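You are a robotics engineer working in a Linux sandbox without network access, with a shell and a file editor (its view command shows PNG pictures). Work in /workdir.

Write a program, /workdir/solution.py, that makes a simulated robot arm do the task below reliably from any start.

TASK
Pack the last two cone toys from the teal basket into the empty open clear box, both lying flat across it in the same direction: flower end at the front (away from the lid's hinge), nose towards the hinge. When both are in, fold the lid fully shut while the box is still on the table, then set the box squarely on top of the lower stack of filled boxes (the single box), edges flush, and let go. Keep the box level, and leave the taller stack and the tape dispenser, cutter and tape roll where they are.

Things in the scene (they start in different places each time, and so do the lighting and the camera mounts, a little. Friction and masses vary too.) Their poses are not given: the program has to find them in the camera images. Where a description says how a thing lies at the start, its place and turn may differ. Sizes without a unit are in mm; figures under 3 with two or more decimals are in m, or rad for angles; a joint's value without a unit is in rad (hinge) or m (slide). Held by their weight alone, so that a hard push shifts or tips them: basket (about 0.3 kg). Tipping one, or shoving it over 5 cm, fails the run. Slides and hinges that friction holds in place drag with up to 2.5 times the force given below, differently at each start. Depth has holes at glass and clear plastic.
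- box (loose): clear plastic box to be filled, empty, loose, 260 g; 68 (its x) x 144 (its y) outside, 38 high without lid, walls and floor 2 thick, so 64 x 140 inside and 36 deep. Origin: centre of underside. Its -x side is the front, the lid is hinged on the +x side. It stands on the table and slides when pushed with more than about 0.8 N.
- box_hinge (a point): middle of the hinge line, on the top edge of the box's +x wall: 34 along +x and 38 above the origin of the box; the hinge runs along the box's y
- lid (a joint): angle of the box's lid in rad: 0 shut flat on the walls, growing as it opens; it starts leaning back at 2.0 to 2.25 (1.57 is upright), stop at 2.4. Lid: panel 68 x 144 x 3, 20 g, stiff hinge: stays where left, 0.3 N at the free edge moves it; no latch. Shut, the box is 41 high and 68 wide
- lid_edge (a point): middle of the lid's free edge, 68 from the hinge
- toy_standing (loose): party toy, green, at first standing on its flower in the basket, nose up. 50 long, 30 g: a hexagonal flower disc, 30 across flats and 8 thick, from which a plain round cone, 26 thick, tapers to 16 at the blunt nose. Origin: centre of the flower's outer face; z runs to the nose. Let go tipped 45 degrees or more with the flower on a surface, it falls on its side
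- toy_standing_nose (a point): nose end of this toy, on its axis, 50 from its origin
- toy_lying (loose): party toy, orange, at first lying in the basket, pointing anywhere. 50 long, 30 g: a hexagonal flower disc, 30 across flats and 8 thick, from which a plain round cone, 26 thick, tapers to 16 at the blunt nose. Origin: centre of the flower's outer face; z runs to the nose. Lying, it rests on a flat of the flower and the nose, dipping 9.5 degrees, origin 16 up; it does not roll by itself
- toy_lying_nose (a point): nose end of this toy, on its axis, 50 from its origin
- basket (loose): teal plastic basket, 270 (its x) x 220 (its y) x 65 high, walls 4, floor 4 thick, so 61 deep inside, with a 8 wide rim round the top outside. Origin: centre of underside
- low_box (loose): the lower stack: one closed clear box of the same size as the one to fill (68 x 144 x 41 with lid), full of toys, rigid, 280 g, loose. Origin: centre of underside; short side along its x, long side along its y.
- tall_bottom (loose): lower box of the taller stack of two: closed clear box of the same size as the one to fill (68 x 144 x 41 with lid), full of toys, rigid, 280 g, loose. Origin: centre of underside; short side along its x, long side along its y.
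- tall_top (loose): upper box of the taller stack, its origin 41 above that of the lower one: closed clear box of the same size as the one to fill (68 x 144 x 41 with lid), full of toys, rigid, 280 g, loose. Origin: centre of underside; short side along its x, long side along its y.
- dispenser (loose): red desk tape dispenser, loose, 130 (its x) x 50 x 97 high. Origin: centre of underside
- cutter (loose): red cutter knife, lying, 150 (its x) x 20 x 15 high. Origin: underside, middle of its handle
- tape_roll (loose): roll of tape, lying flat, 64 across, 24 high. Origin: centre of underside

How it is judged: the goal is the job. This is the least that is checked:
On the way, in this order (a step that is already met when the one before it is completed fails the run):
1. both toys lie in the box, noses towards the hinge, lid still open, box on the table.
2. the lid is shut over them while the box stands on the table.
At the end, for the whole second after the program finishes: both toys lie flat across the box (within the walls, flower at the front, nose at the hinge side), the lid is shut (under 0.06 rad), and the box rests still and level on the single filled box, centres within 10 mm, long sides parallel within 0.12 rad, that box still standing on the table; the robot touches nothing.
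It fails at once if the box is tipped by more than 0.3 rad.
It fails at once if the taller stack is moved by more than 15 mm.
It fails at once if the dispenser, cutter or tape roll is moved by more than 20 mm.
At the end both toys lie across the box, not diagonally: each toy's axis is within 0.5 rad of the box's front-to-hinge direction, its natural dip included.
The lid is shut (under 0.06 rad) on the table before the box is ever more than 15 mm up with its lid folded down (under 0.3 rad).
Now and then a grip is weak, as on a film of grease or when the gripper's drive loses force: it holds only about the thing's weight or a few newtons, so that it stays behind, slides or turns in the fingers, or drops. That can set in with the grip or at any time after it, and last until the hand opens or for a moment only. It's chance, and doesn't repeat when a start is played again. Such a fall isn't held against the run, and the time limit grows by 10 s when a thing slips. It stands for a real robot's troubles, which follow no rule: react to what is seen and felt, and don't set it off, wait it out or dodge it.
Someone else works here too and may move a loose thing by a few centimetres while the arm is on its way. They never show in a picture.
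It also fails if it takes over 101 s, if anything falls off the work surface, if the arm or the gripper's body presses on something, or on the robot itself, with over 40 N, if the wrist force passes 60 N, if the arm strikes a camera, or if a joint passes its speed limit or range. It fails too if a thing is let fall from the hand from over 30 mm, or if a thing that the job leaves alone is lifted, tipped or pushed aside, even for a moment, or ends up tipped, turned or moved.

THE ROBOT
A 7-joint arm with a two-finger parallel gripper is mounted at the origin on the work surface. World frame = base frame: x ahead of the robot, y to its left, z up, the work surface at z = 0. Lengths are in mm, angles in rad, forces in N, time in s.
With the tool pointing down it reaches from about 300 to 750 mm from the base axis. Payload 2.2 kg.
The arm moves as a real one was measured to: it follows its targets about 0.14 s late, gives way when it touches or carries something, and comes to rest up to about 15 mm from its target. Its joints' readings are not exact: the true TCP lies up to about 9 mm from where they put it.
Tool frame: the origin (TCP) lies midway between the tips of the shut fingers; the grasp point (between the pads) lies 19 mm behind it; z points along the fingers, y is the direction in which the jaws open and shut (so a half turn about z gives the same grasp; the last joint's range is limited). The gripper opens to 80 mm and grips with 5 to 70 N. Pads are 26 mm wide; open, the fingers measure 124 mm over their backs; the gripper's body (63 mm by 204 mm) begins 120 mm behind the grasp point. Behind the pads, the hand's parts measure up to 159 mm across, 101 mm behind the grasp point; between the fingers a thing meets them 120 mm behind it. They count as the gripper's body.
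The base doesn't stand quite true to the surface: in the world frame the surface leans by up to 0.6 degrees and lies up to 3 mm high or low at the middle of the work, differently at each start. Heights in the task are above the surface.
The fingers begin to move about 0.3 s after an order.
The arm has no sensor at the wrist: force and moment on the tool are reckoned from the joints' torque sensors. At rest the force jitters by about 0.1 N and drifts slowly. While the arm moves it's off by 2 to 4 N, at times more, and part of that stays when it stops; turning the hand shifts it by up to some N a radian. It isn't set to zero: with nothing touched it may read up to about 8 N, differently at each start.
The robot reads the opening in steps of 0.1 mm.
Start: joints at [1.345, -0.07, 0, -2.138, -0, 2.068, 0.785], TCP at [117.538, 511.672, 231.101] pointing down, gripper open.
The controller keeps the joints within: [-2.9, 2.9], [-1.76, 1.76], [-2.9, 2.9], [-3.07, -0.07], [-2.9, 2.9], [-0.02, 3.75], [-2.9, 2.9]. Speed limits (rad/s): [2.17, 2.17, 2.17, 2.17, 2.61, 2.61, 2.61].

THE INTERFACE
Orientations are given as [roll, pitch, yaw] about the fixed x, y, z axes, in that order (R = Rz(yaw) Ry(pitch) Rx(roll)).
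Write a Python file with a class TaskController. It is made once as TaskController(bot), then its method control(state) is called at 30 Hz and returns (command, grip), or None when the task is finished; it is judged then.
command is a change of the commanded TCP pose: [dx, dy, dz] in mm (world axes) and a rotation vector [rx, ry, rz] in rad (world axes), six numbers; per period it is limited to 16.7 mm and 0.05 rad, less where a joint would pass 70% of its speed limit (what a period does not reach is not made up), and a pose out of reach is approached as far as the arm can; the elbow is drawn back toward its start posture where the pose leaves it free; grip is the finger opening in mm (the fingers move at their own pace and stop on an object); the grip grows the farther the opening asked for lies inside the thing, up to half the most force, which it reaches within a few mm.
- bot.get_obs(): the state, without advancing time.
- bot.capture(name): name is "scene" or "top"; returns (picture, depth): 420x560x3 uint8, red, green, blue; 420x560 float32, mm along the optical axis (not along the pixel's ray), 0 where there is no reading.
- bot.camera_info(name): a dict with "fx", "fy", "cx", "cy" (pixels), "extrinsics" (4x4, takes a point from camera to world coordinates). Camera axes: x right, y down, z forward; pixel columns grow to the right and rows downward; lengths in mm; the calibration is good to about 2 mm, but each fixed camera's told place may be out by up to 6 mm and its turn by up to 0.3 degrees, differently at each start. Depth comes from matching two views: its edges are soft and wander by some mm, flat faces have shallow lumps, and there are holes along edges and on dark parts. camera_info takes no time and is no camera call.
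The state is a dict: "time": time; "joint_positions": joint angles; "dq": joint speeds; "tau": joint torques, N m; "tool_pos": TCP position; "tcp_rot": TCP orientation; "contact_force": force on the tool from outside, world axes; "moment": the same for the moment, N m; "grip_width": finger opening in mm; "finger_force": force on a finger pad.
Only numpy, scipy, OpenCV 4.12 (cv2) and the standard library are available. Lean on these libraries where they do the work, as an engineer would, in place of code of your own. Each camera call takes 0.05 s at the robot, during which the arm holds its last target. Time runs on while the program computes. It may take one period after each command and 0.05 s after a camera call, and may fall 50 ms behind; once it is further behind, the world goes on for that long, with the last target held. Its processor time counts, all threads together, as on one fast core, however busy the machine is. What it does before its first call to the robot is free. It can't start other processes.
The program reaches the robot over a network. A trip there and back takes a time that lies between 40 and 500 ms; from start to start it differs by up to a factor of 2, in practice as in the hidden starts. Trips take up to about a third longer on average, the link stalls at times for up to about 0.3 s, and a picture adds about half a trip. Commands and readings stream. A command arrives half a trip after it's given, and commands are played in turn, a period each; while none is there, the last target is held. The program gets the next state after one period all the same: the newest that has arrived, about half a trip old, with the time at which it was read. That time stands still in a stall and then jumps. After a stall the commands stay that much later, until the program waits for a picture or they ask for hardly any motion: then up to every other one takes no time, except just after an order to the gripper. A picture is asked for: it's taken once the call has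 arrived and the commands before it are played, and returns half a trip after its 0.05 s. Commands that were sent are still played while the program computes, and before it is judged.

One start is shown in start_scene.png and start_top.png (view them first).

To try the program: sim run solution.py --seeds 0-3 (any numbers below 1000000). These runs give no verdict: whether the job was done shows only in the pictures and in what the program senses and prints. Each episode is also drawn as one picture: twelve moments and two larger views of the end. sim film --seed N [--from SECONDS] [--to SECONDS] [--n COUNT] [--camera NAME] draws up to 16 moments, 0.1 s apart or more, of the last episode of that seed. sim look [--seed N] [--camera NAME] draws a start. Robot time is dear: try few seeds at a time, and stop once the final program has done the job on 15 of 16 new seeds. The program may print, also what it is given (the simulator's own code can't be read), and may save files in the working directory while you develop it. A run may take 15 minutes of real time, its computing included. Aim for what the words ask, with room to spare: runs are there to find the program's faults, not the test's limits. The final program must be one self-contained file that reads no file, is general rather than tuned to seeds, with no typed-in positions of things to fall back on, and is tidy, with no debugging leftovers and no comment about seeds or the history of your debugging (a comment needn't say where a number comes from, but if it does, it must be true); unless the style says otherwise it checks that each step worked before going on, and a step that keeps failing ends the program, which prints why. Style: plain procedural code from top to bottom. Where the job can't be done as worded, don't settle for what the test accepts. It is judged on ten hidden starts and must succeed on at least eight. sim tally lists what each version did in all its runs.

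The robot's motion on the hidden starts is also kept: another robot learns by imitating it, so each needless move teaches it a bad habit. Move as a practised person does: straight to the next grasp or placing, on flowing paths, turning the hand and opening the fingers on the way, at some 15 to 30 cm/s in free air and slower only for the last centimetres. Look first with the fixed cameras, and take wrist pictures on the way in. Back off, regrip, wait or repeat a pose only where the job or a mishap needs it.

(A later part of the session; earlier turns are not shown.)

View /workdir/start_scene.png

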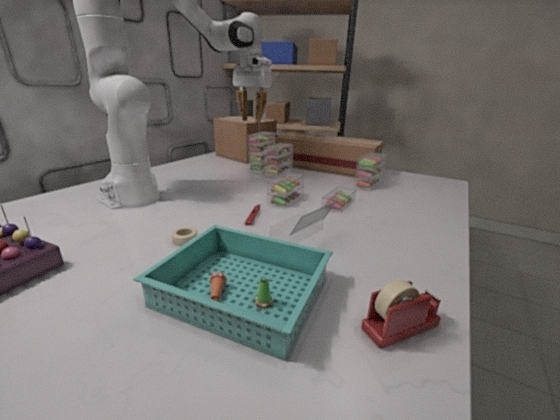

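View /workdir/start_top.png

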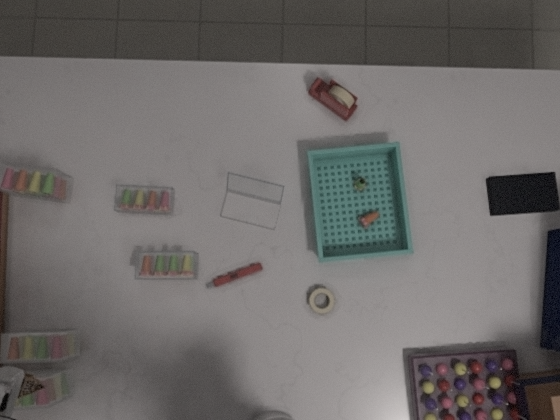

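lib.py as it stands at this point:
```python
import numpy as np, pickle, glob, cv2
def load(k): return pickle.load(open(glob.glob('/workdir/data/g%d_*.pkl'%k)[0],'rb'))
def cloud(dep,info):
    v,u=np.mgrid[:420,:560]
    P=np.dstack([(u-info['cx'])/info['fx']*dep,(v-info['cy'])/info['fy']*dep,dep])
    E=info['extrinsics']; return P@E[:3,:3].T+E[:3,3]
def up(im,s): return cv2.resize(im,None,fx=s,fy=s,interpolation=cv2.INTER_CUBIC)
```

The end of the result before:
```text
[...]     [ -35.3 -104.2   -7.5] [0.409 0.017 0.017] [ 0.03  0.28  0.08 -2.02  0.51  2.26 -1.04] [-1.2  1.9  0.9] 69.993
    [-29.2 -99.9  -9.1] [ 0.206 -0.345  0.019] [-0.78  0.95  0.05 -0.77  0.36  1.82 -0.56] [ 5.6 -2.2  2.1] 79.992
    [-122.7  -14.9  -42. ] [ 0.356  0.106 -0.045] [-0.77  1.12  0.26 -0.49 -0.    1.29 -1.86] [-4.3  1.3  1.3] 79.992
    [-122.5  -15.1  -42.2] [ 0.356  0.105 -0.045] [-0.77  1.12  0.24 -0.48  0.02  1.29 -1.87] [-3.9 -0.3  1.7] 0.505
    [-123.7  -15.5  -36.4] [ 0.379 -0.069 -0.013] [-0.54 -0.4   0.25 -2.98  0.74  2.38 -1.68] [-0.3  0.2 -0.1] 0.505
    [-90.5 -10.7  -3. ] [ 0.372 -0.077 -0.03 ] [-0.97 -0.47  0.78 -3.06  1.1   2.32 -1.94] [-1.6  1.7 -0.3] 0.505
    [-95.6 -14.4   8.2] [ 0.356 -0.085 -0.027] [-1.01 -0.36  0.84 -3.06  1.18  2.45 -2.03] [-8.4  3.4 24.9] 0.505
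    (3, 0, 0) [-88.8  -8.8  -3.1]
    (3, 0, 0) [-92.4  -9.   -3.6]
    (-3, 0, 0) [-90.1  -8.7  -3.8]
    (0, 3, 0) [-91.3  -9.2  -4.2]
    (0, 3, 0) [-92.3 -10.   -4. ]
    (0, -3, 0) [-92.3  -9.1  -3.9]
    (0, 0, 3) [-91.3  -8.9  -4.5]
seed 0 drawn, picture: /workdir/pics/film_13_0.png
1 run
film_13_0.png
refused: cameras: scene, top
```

```bash
cd /workdir; cat >> lib.py <<'E'
def proj(P,info):
    E=info['extrinsics'];c=(np.asarray(P,float)-E[:3,3])@E[:3,:3]
    return np.stack([c[...,0]/c[...,2]*info['fx']+info['cx'],c[...,1]/c[...,2]*info['fy']+info['cy']],-1)
def crop(im,c,h,s,inter=cv2.INTER_CUBIC):
    M=np.array([[s,0,-(c[0]-h)*s],[0,s,-(c[1]-h)*s]],float);return cv2.warpAffine(im,M,(int(2*h*s),int(2*h*s)),flags=inter)
from scipy.spatial.transform import Rotation as Rot
E
python3 -c "
from lib import *
log,pics,info=pickle.load(open('ex1.pkl','rb'))
for n,h in (('scene',60),('top',80)):
  o=[]
  for d in pics[1:13]:
    st=d['st'];R=Rot.from_euler('xyz',st['tcp_rot']).as_matrix()
    c=proj(st['tool_pos']-R[:,2]*70,info[n]);s=240/h
    im=crop(d[n][0][...,::-1],c,h,s)
    for y in(-1,1):
        t=(proj(st['tool_pos']+R[:,1]*y*st['grip_width']/2,info[n])-c+h)*s;cv2.circle(im,tuple(t.astype(int)),2,(0,255,0),-1)
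    o.append(im)
  cv2.imwrite('m_%s.png'%n,np.vstack([np.hstack(o[i:i+4]) for i in (0,4,8)]))
"
```

View /workdir/m_scene.png

View /workdir/m_top.png

View /workdir/pics/film_13_0.png

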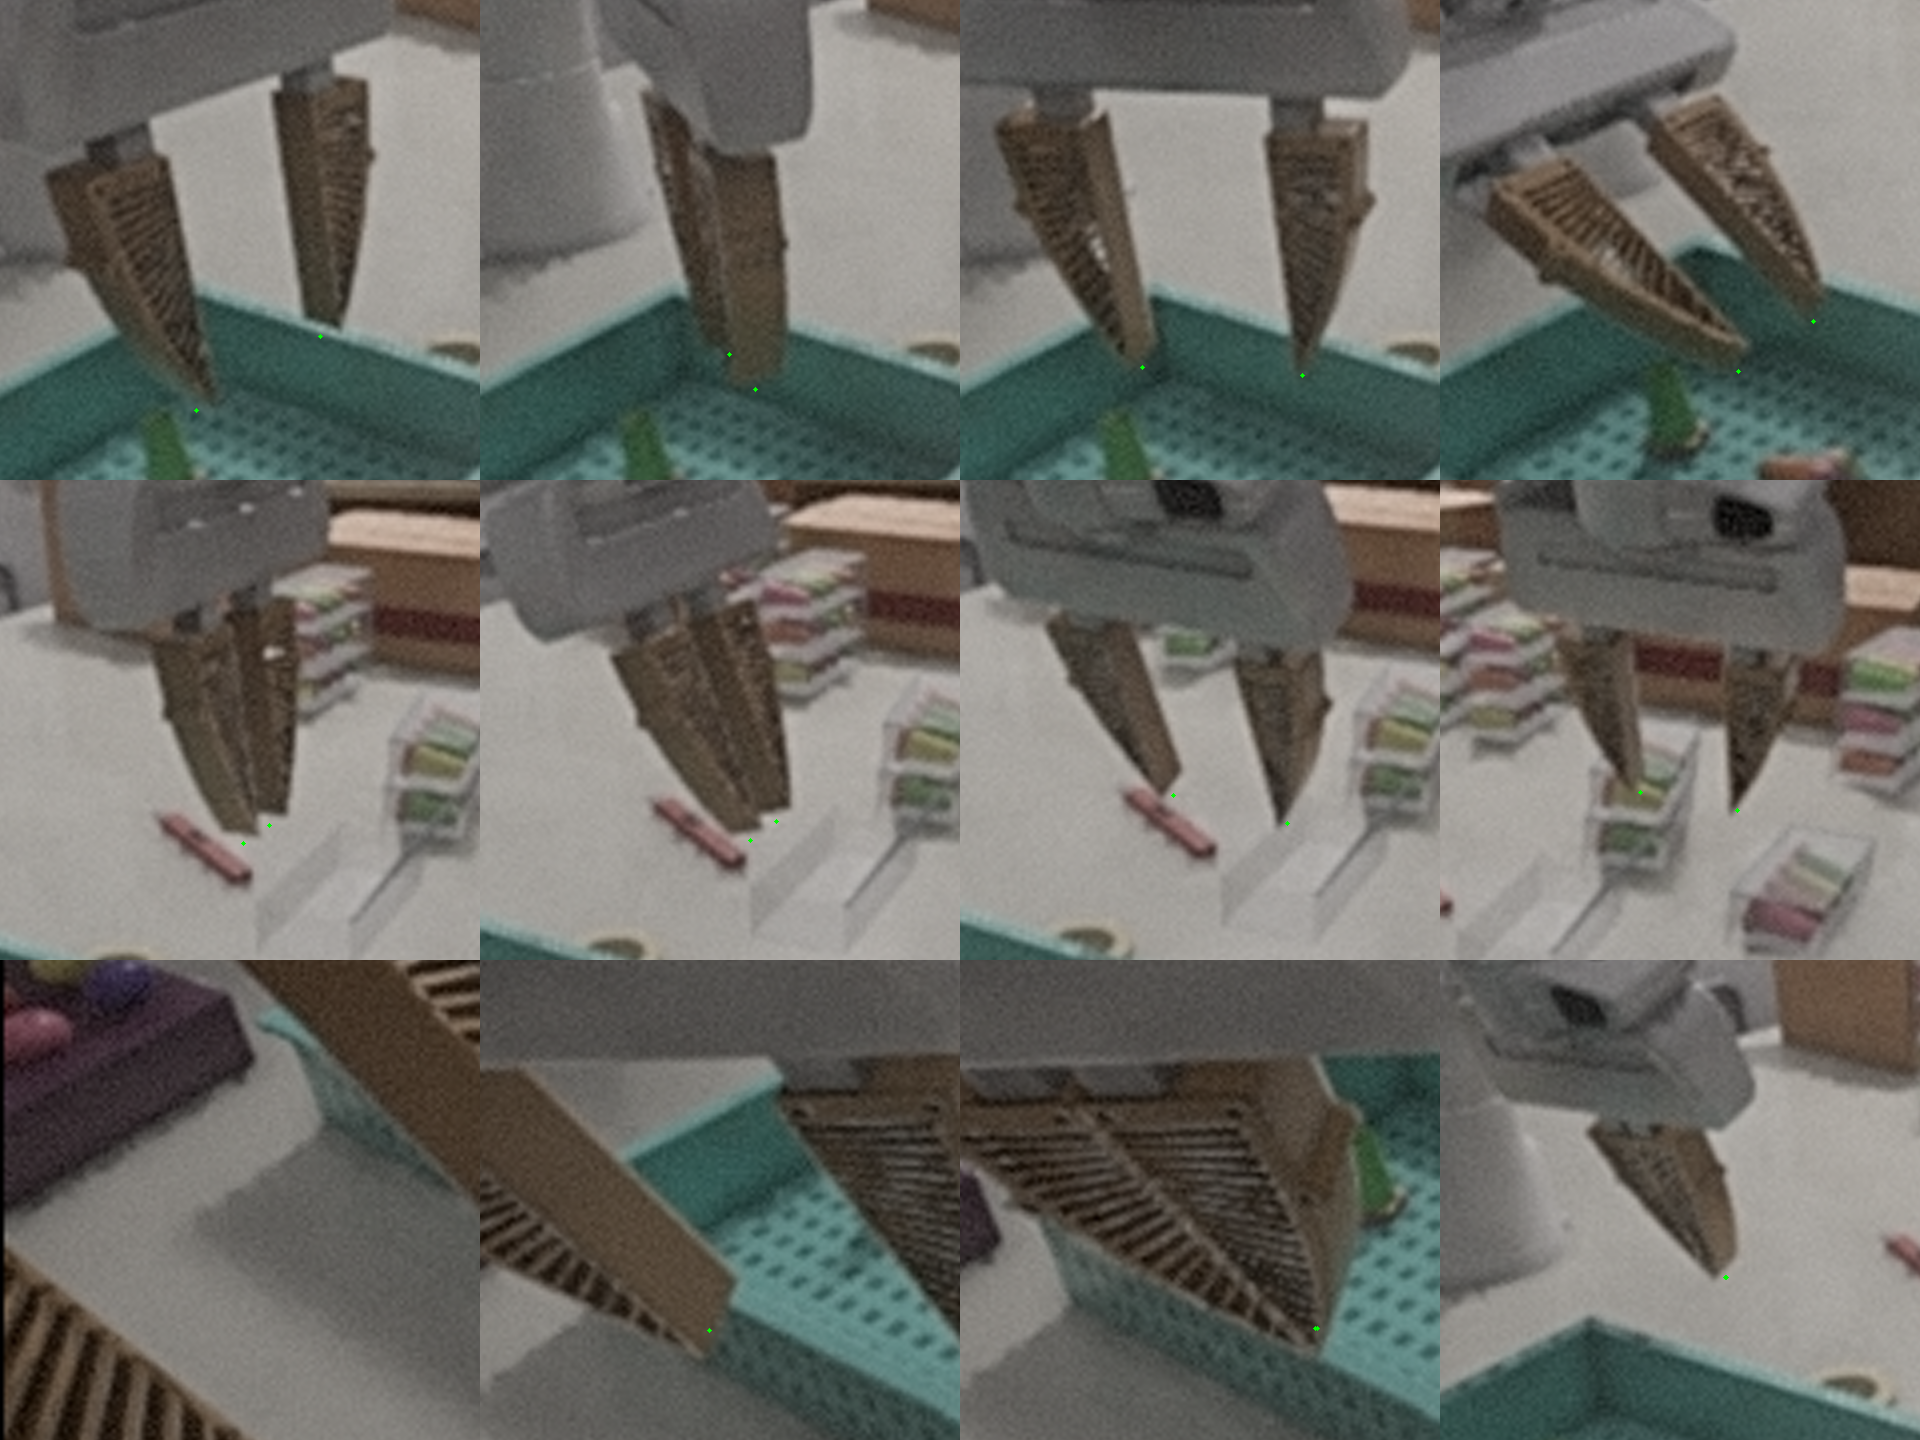

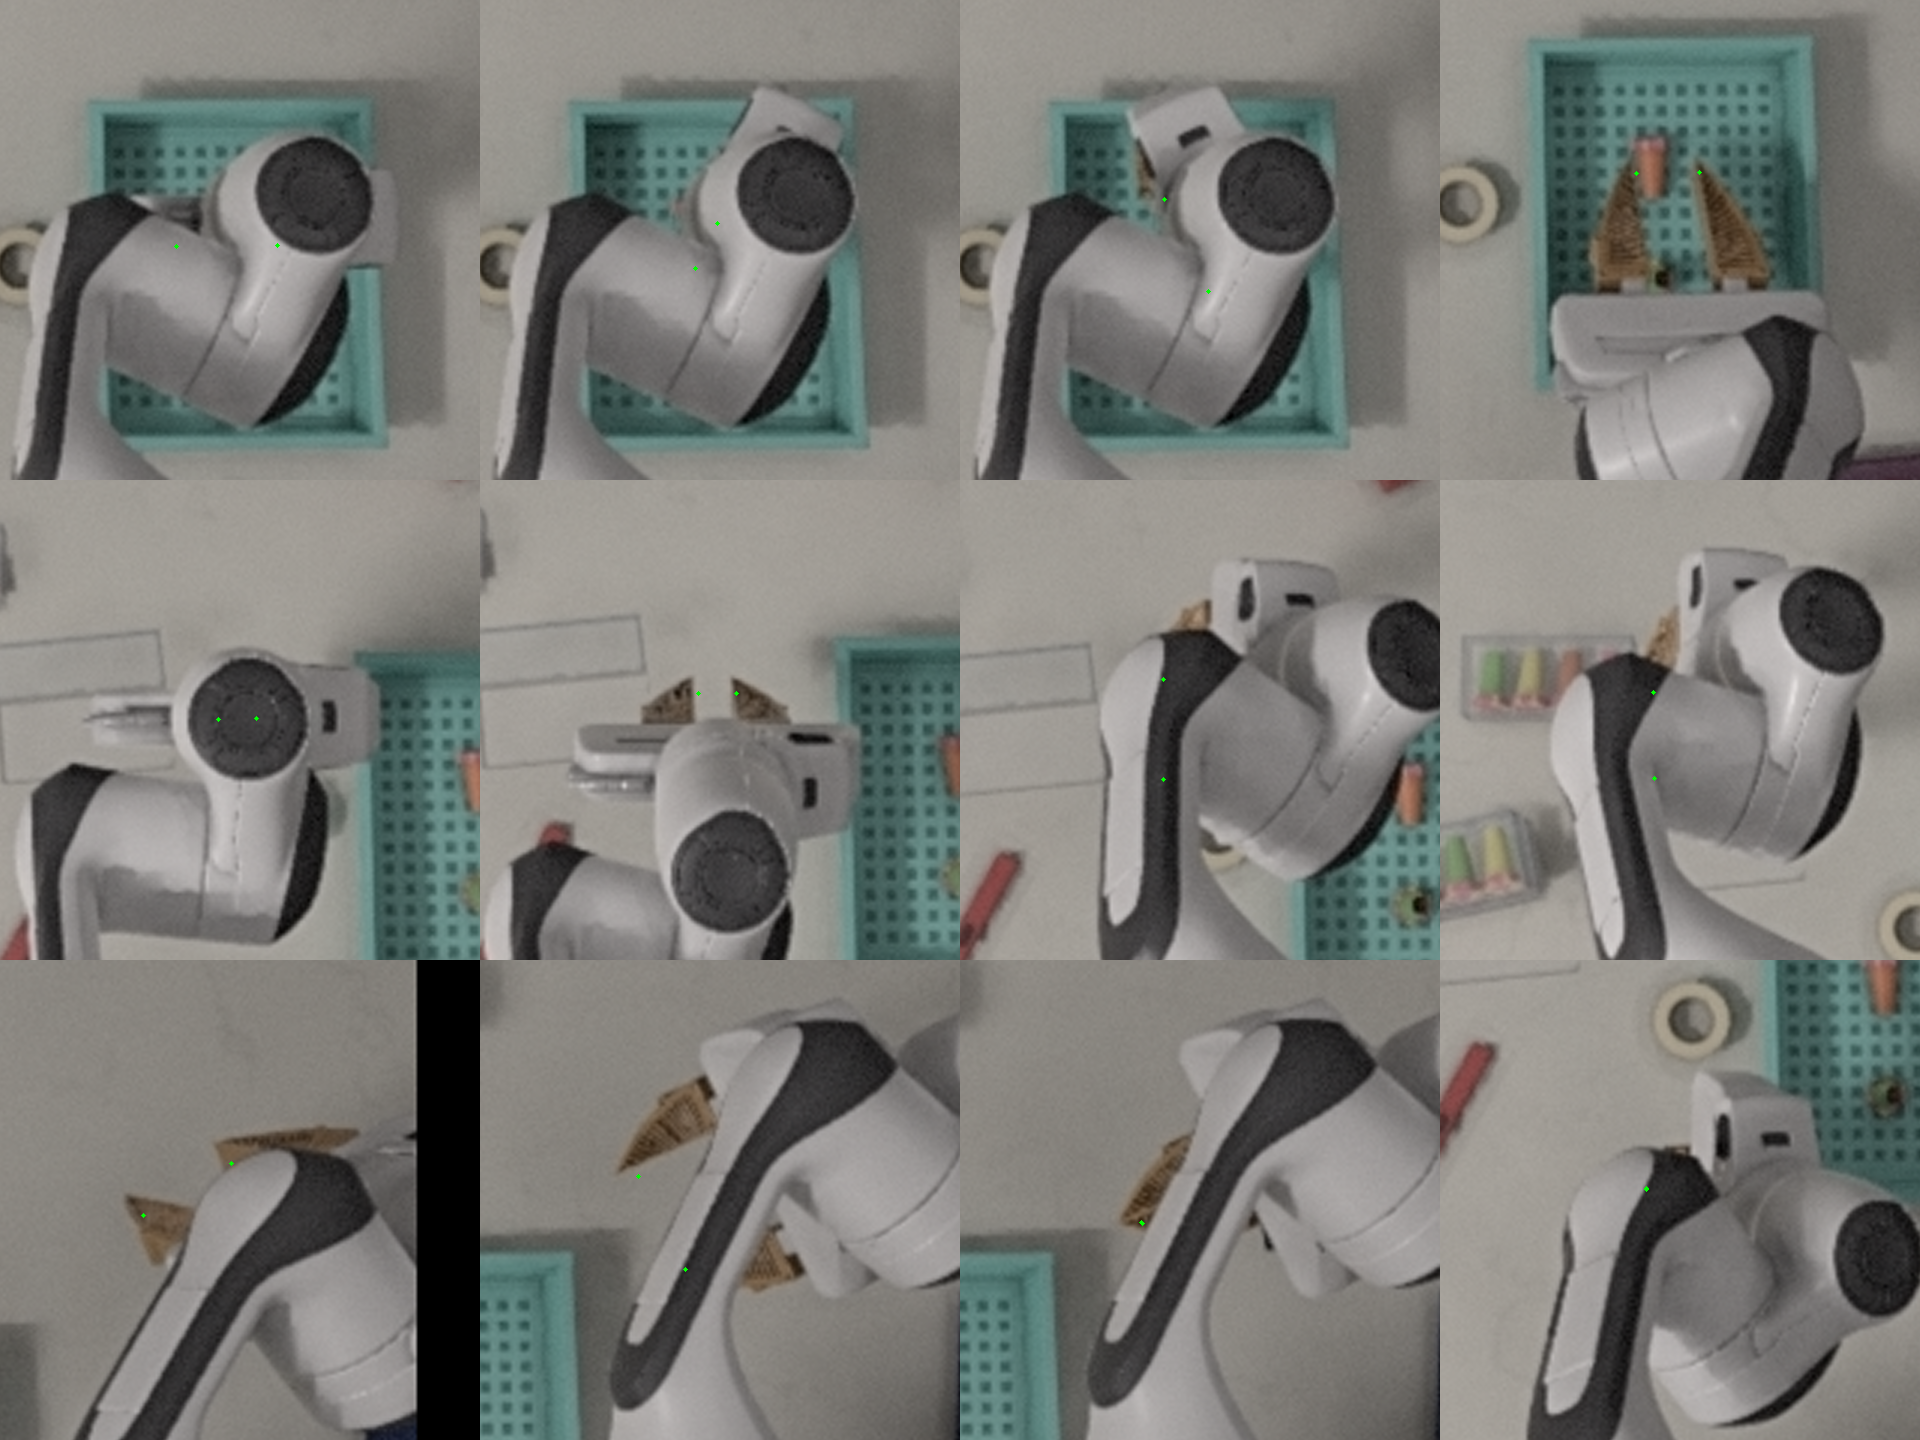

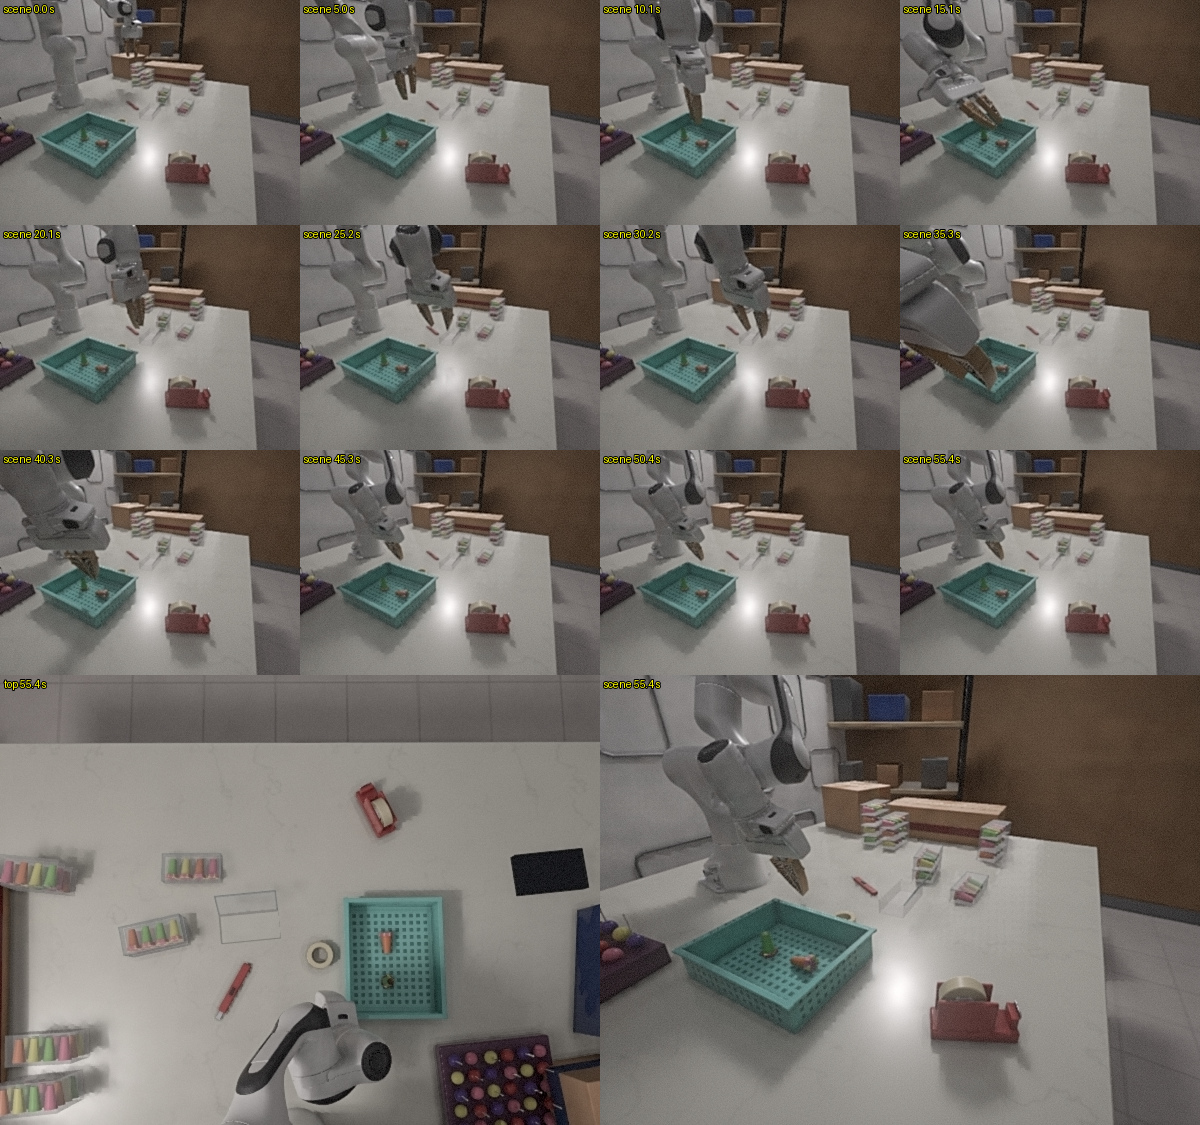

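```bash
cd /workdir; cat >> lib.py <<'E'
DH=[(0,333,0),(0,0,-1),(0,316,1),(82.5,0,1),(-82.5,384,-1),(0,0,1),(88,0,1)]
def frames(q):
    T=np.eye(4);o=[]
    for (a,d,al),t in zip(DH,q):
        ca,sa=(1,0) if al==0 else (0,al);c,s=np.cos(t),np.sin(t)
        T=T@np.array([[c,-s,0,a],[s*ca,c*ca,-sa,-sa*d],[s*sa,c*sa,ca,ca*d],[0,0,0,1]]);o.append(T)
    return np.array(o)
def plot(series,fn,W=1800,H=260):
    o=[]
    for t,Y in series:
        im=np.full((H,W,3),255,'uint8');Y=np.array(Y).reshape(len(t),-1);lo,hi=Y.min(),Y.max()+1e-9
        for s in range(int(t[0]),int(t[-1])+1):
            x=int((s-t[0])/(t[-1]-t[0])*(W-1));cv2.line(im,(x,0),(x,H),(225,225,225));cv2.putText(im,str(s),(x,H-3),0,.35,(0,0,0))
        y0=int((hi)/(hi-lo)*(H-1));cv2.line(im,(0,y0),(W,y0),(180,180,180))
        for k in range(Y.shape[1]):
            p=np.c_[(t-t[0])/(t[-1]-t[0])*(W-1),(hi-Y[:,k])/(hi-lo)*(H-1)].astype('int32')
            cv2.polylines(im,[p],False,[(0,0,255),(0,160,0),(255,0,0),(0,0,0),(200,0,200),(0,180,200),(200,200,0)][k],1,cv2.LINE_AA)
        cv2.putText(im,'%.3g..%.3g'%(lo,hi),(5,15),0,.5,(0,0,0));im[-1]=0;o.append(im)
    cv2.imwrite(fn,np.vstack(o))
E
cat > a1.py <<'E'
from lib import *
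log,pics,info=pickle.load(open('ex1.pkl','rb'))
for d in pics[:6]:
    st=d['st'];F=frames(st['joint_positions'])[-1];R=Rot.from_euler('xyz',st['tcp_rot']).as_matrix()
    print((F[:3,:3].T@(st['tool_pos']-F[:3,3])).round(2),Rot.from_matrix(F[:3,:3].T@R).as_rotvec().round(4))
t=np.array([l[0]['time'] for l in log]);P=np.array([l[0]['tool_pos'] for l in log]);C=np.array([l[1] for l in log])
F=np.array([l[0]['contact_force'] for l in log]);Q=np.array([l[0]['joint_positions'] for l in log])
n=np.arange(len(t))/30
print(np.round(np.diff(t)[:150],3))
from scipy.signal import lfilter
for lag in range(3,12):
    e=P[lag:170]-C[:170-lag];print(lag,e.std(0).round(1))
e=P[7:]-C[:-7]
plot([(n[:470],e[:470]),(n[:470],F[:470]),(n[:470],Q[:470]),(n[-400:],F[-400:]),(n[-400:],e[-400:]-e[-1]),(n[-400:],P[-400:,2]),(n[:470],[(l[3],l[0]['grip_width']) for l in log[:470]])],'v.png')
E
python3 a1.py
python3 -c "
from lib import *
o=[]
for k in (0,3,4,7,8,11):
  d=load(k);r=[]
  for n in ('top','scene'):
    im=d[n][0][0][...,::-1];h=cv2.cvtColor(cv2.GaussianBlur(im,(3,3),0),cv2.COLOR_BGR2HSV)
    m=((abs(h[...,0]-84.)<10)&(h[...,1]>60)).astype('uint8');m=cv2.morphologyEx(m,cv2.MORPH_OPEN,np.ones((5,5)));c=np.median(np.argwhere(m),0)[::-1]
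    r.append(crop(im,c,45 if n=='top' else 60,320/(45 if n=='top' else 60)))
  o.append(np.hstack(r))
cv2.imwrite('v2.png',np.vstack([np.hstack(o[i:i+2]) for i in (0,2,4)])[:, :].clip(0,170)*1.5)
"
```

View /workdir/v.png

View /workdir/v2.png

```text
[ -0.   -0.  312.3] [ 0.    -0.    -0.785]
[ -0.   -0.  312.3] [ 0.    -0.    -0.785]
[  0.   -0.  312.3] [ 0.     0.    -0.785]
[  0.    0.  312.3] [-0.     0.    -0.785]
[ -0.   -0.  312.3] [ 0.    -0.    -0.785]
[ -0.   -0.  312.3] [ 0.    -0.    -0.785]
[0.    0.008 0.033 0.033 0.033 0.033 0.033 0.033 0.025 0.033 0.042 0.033
 0.033 0.033 0.033 0.033 0.025 0.042 0.033 0.033 0.033 0.033 0.033 0.033
 0.033 0.033 0.033 0.5   0.033 0.025 0.042 0.033 0.033 0.033 0.033 0.025
 0.033 0.042 0.033 0.033 0.033 0.033 0.033 0.025 0.042 0.033 0.033 0.033
 0.033 0.033 0.033 0.025 0.042 0.033 0.033 0.033 0.033 0.033 0.033 0.033
 0.033 0.033 0.033 0.025 0.042 0.033 0.033 0.033 0.033 0.033 0.033 0.033
 0.025 0.042 0.033 0.033 0.033 0.033 0.033 0.033 0.033 0.033 0.033 0.033
 0.033 0.025 0.042 0.033 0.033 0.033 0.033 0.033 0.033 0.033 0.033 0.033
 0.033 0.033 0.033 0.033 0.033 0.033 0.033 0.025 0.042 0.033 0.033 0.033
 0.033 0.033 0.033 0.033 0.033 0.033 0.033 0.033 0.025 0.042 0.033 0.033
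 0.033 0.033 0.033 0.033 0.025 0.042 0.033 0.025 0.042 0.033 0.033 0.033
 0.033 0.033 0.025 0.042 0.033 0.033 0.033 0.033 0.033 0.033 0.025 0.042
 0.025 0.033 0.042 0.033 0.033 0.033]
3 [ 8.4 18.8  3.7]
4 [ 7.4 16.1  3.5]
5 [ 6.4 13.4  3.3]
6 [ 5.5 10.7  3.1]
7 [4.7 8.1 3. ]
8 [4.2 5.5 2.9]
9 [3.9 3.3 2.9]
10 [4.  2.5 3. ]
11 [4.4 4.1 3.1]
[ WARN:0@0.655] global loadsave.cpp:1063 imwrite_ Unsupported depth image for selected encoder is fallbacked to CV_8U.
```

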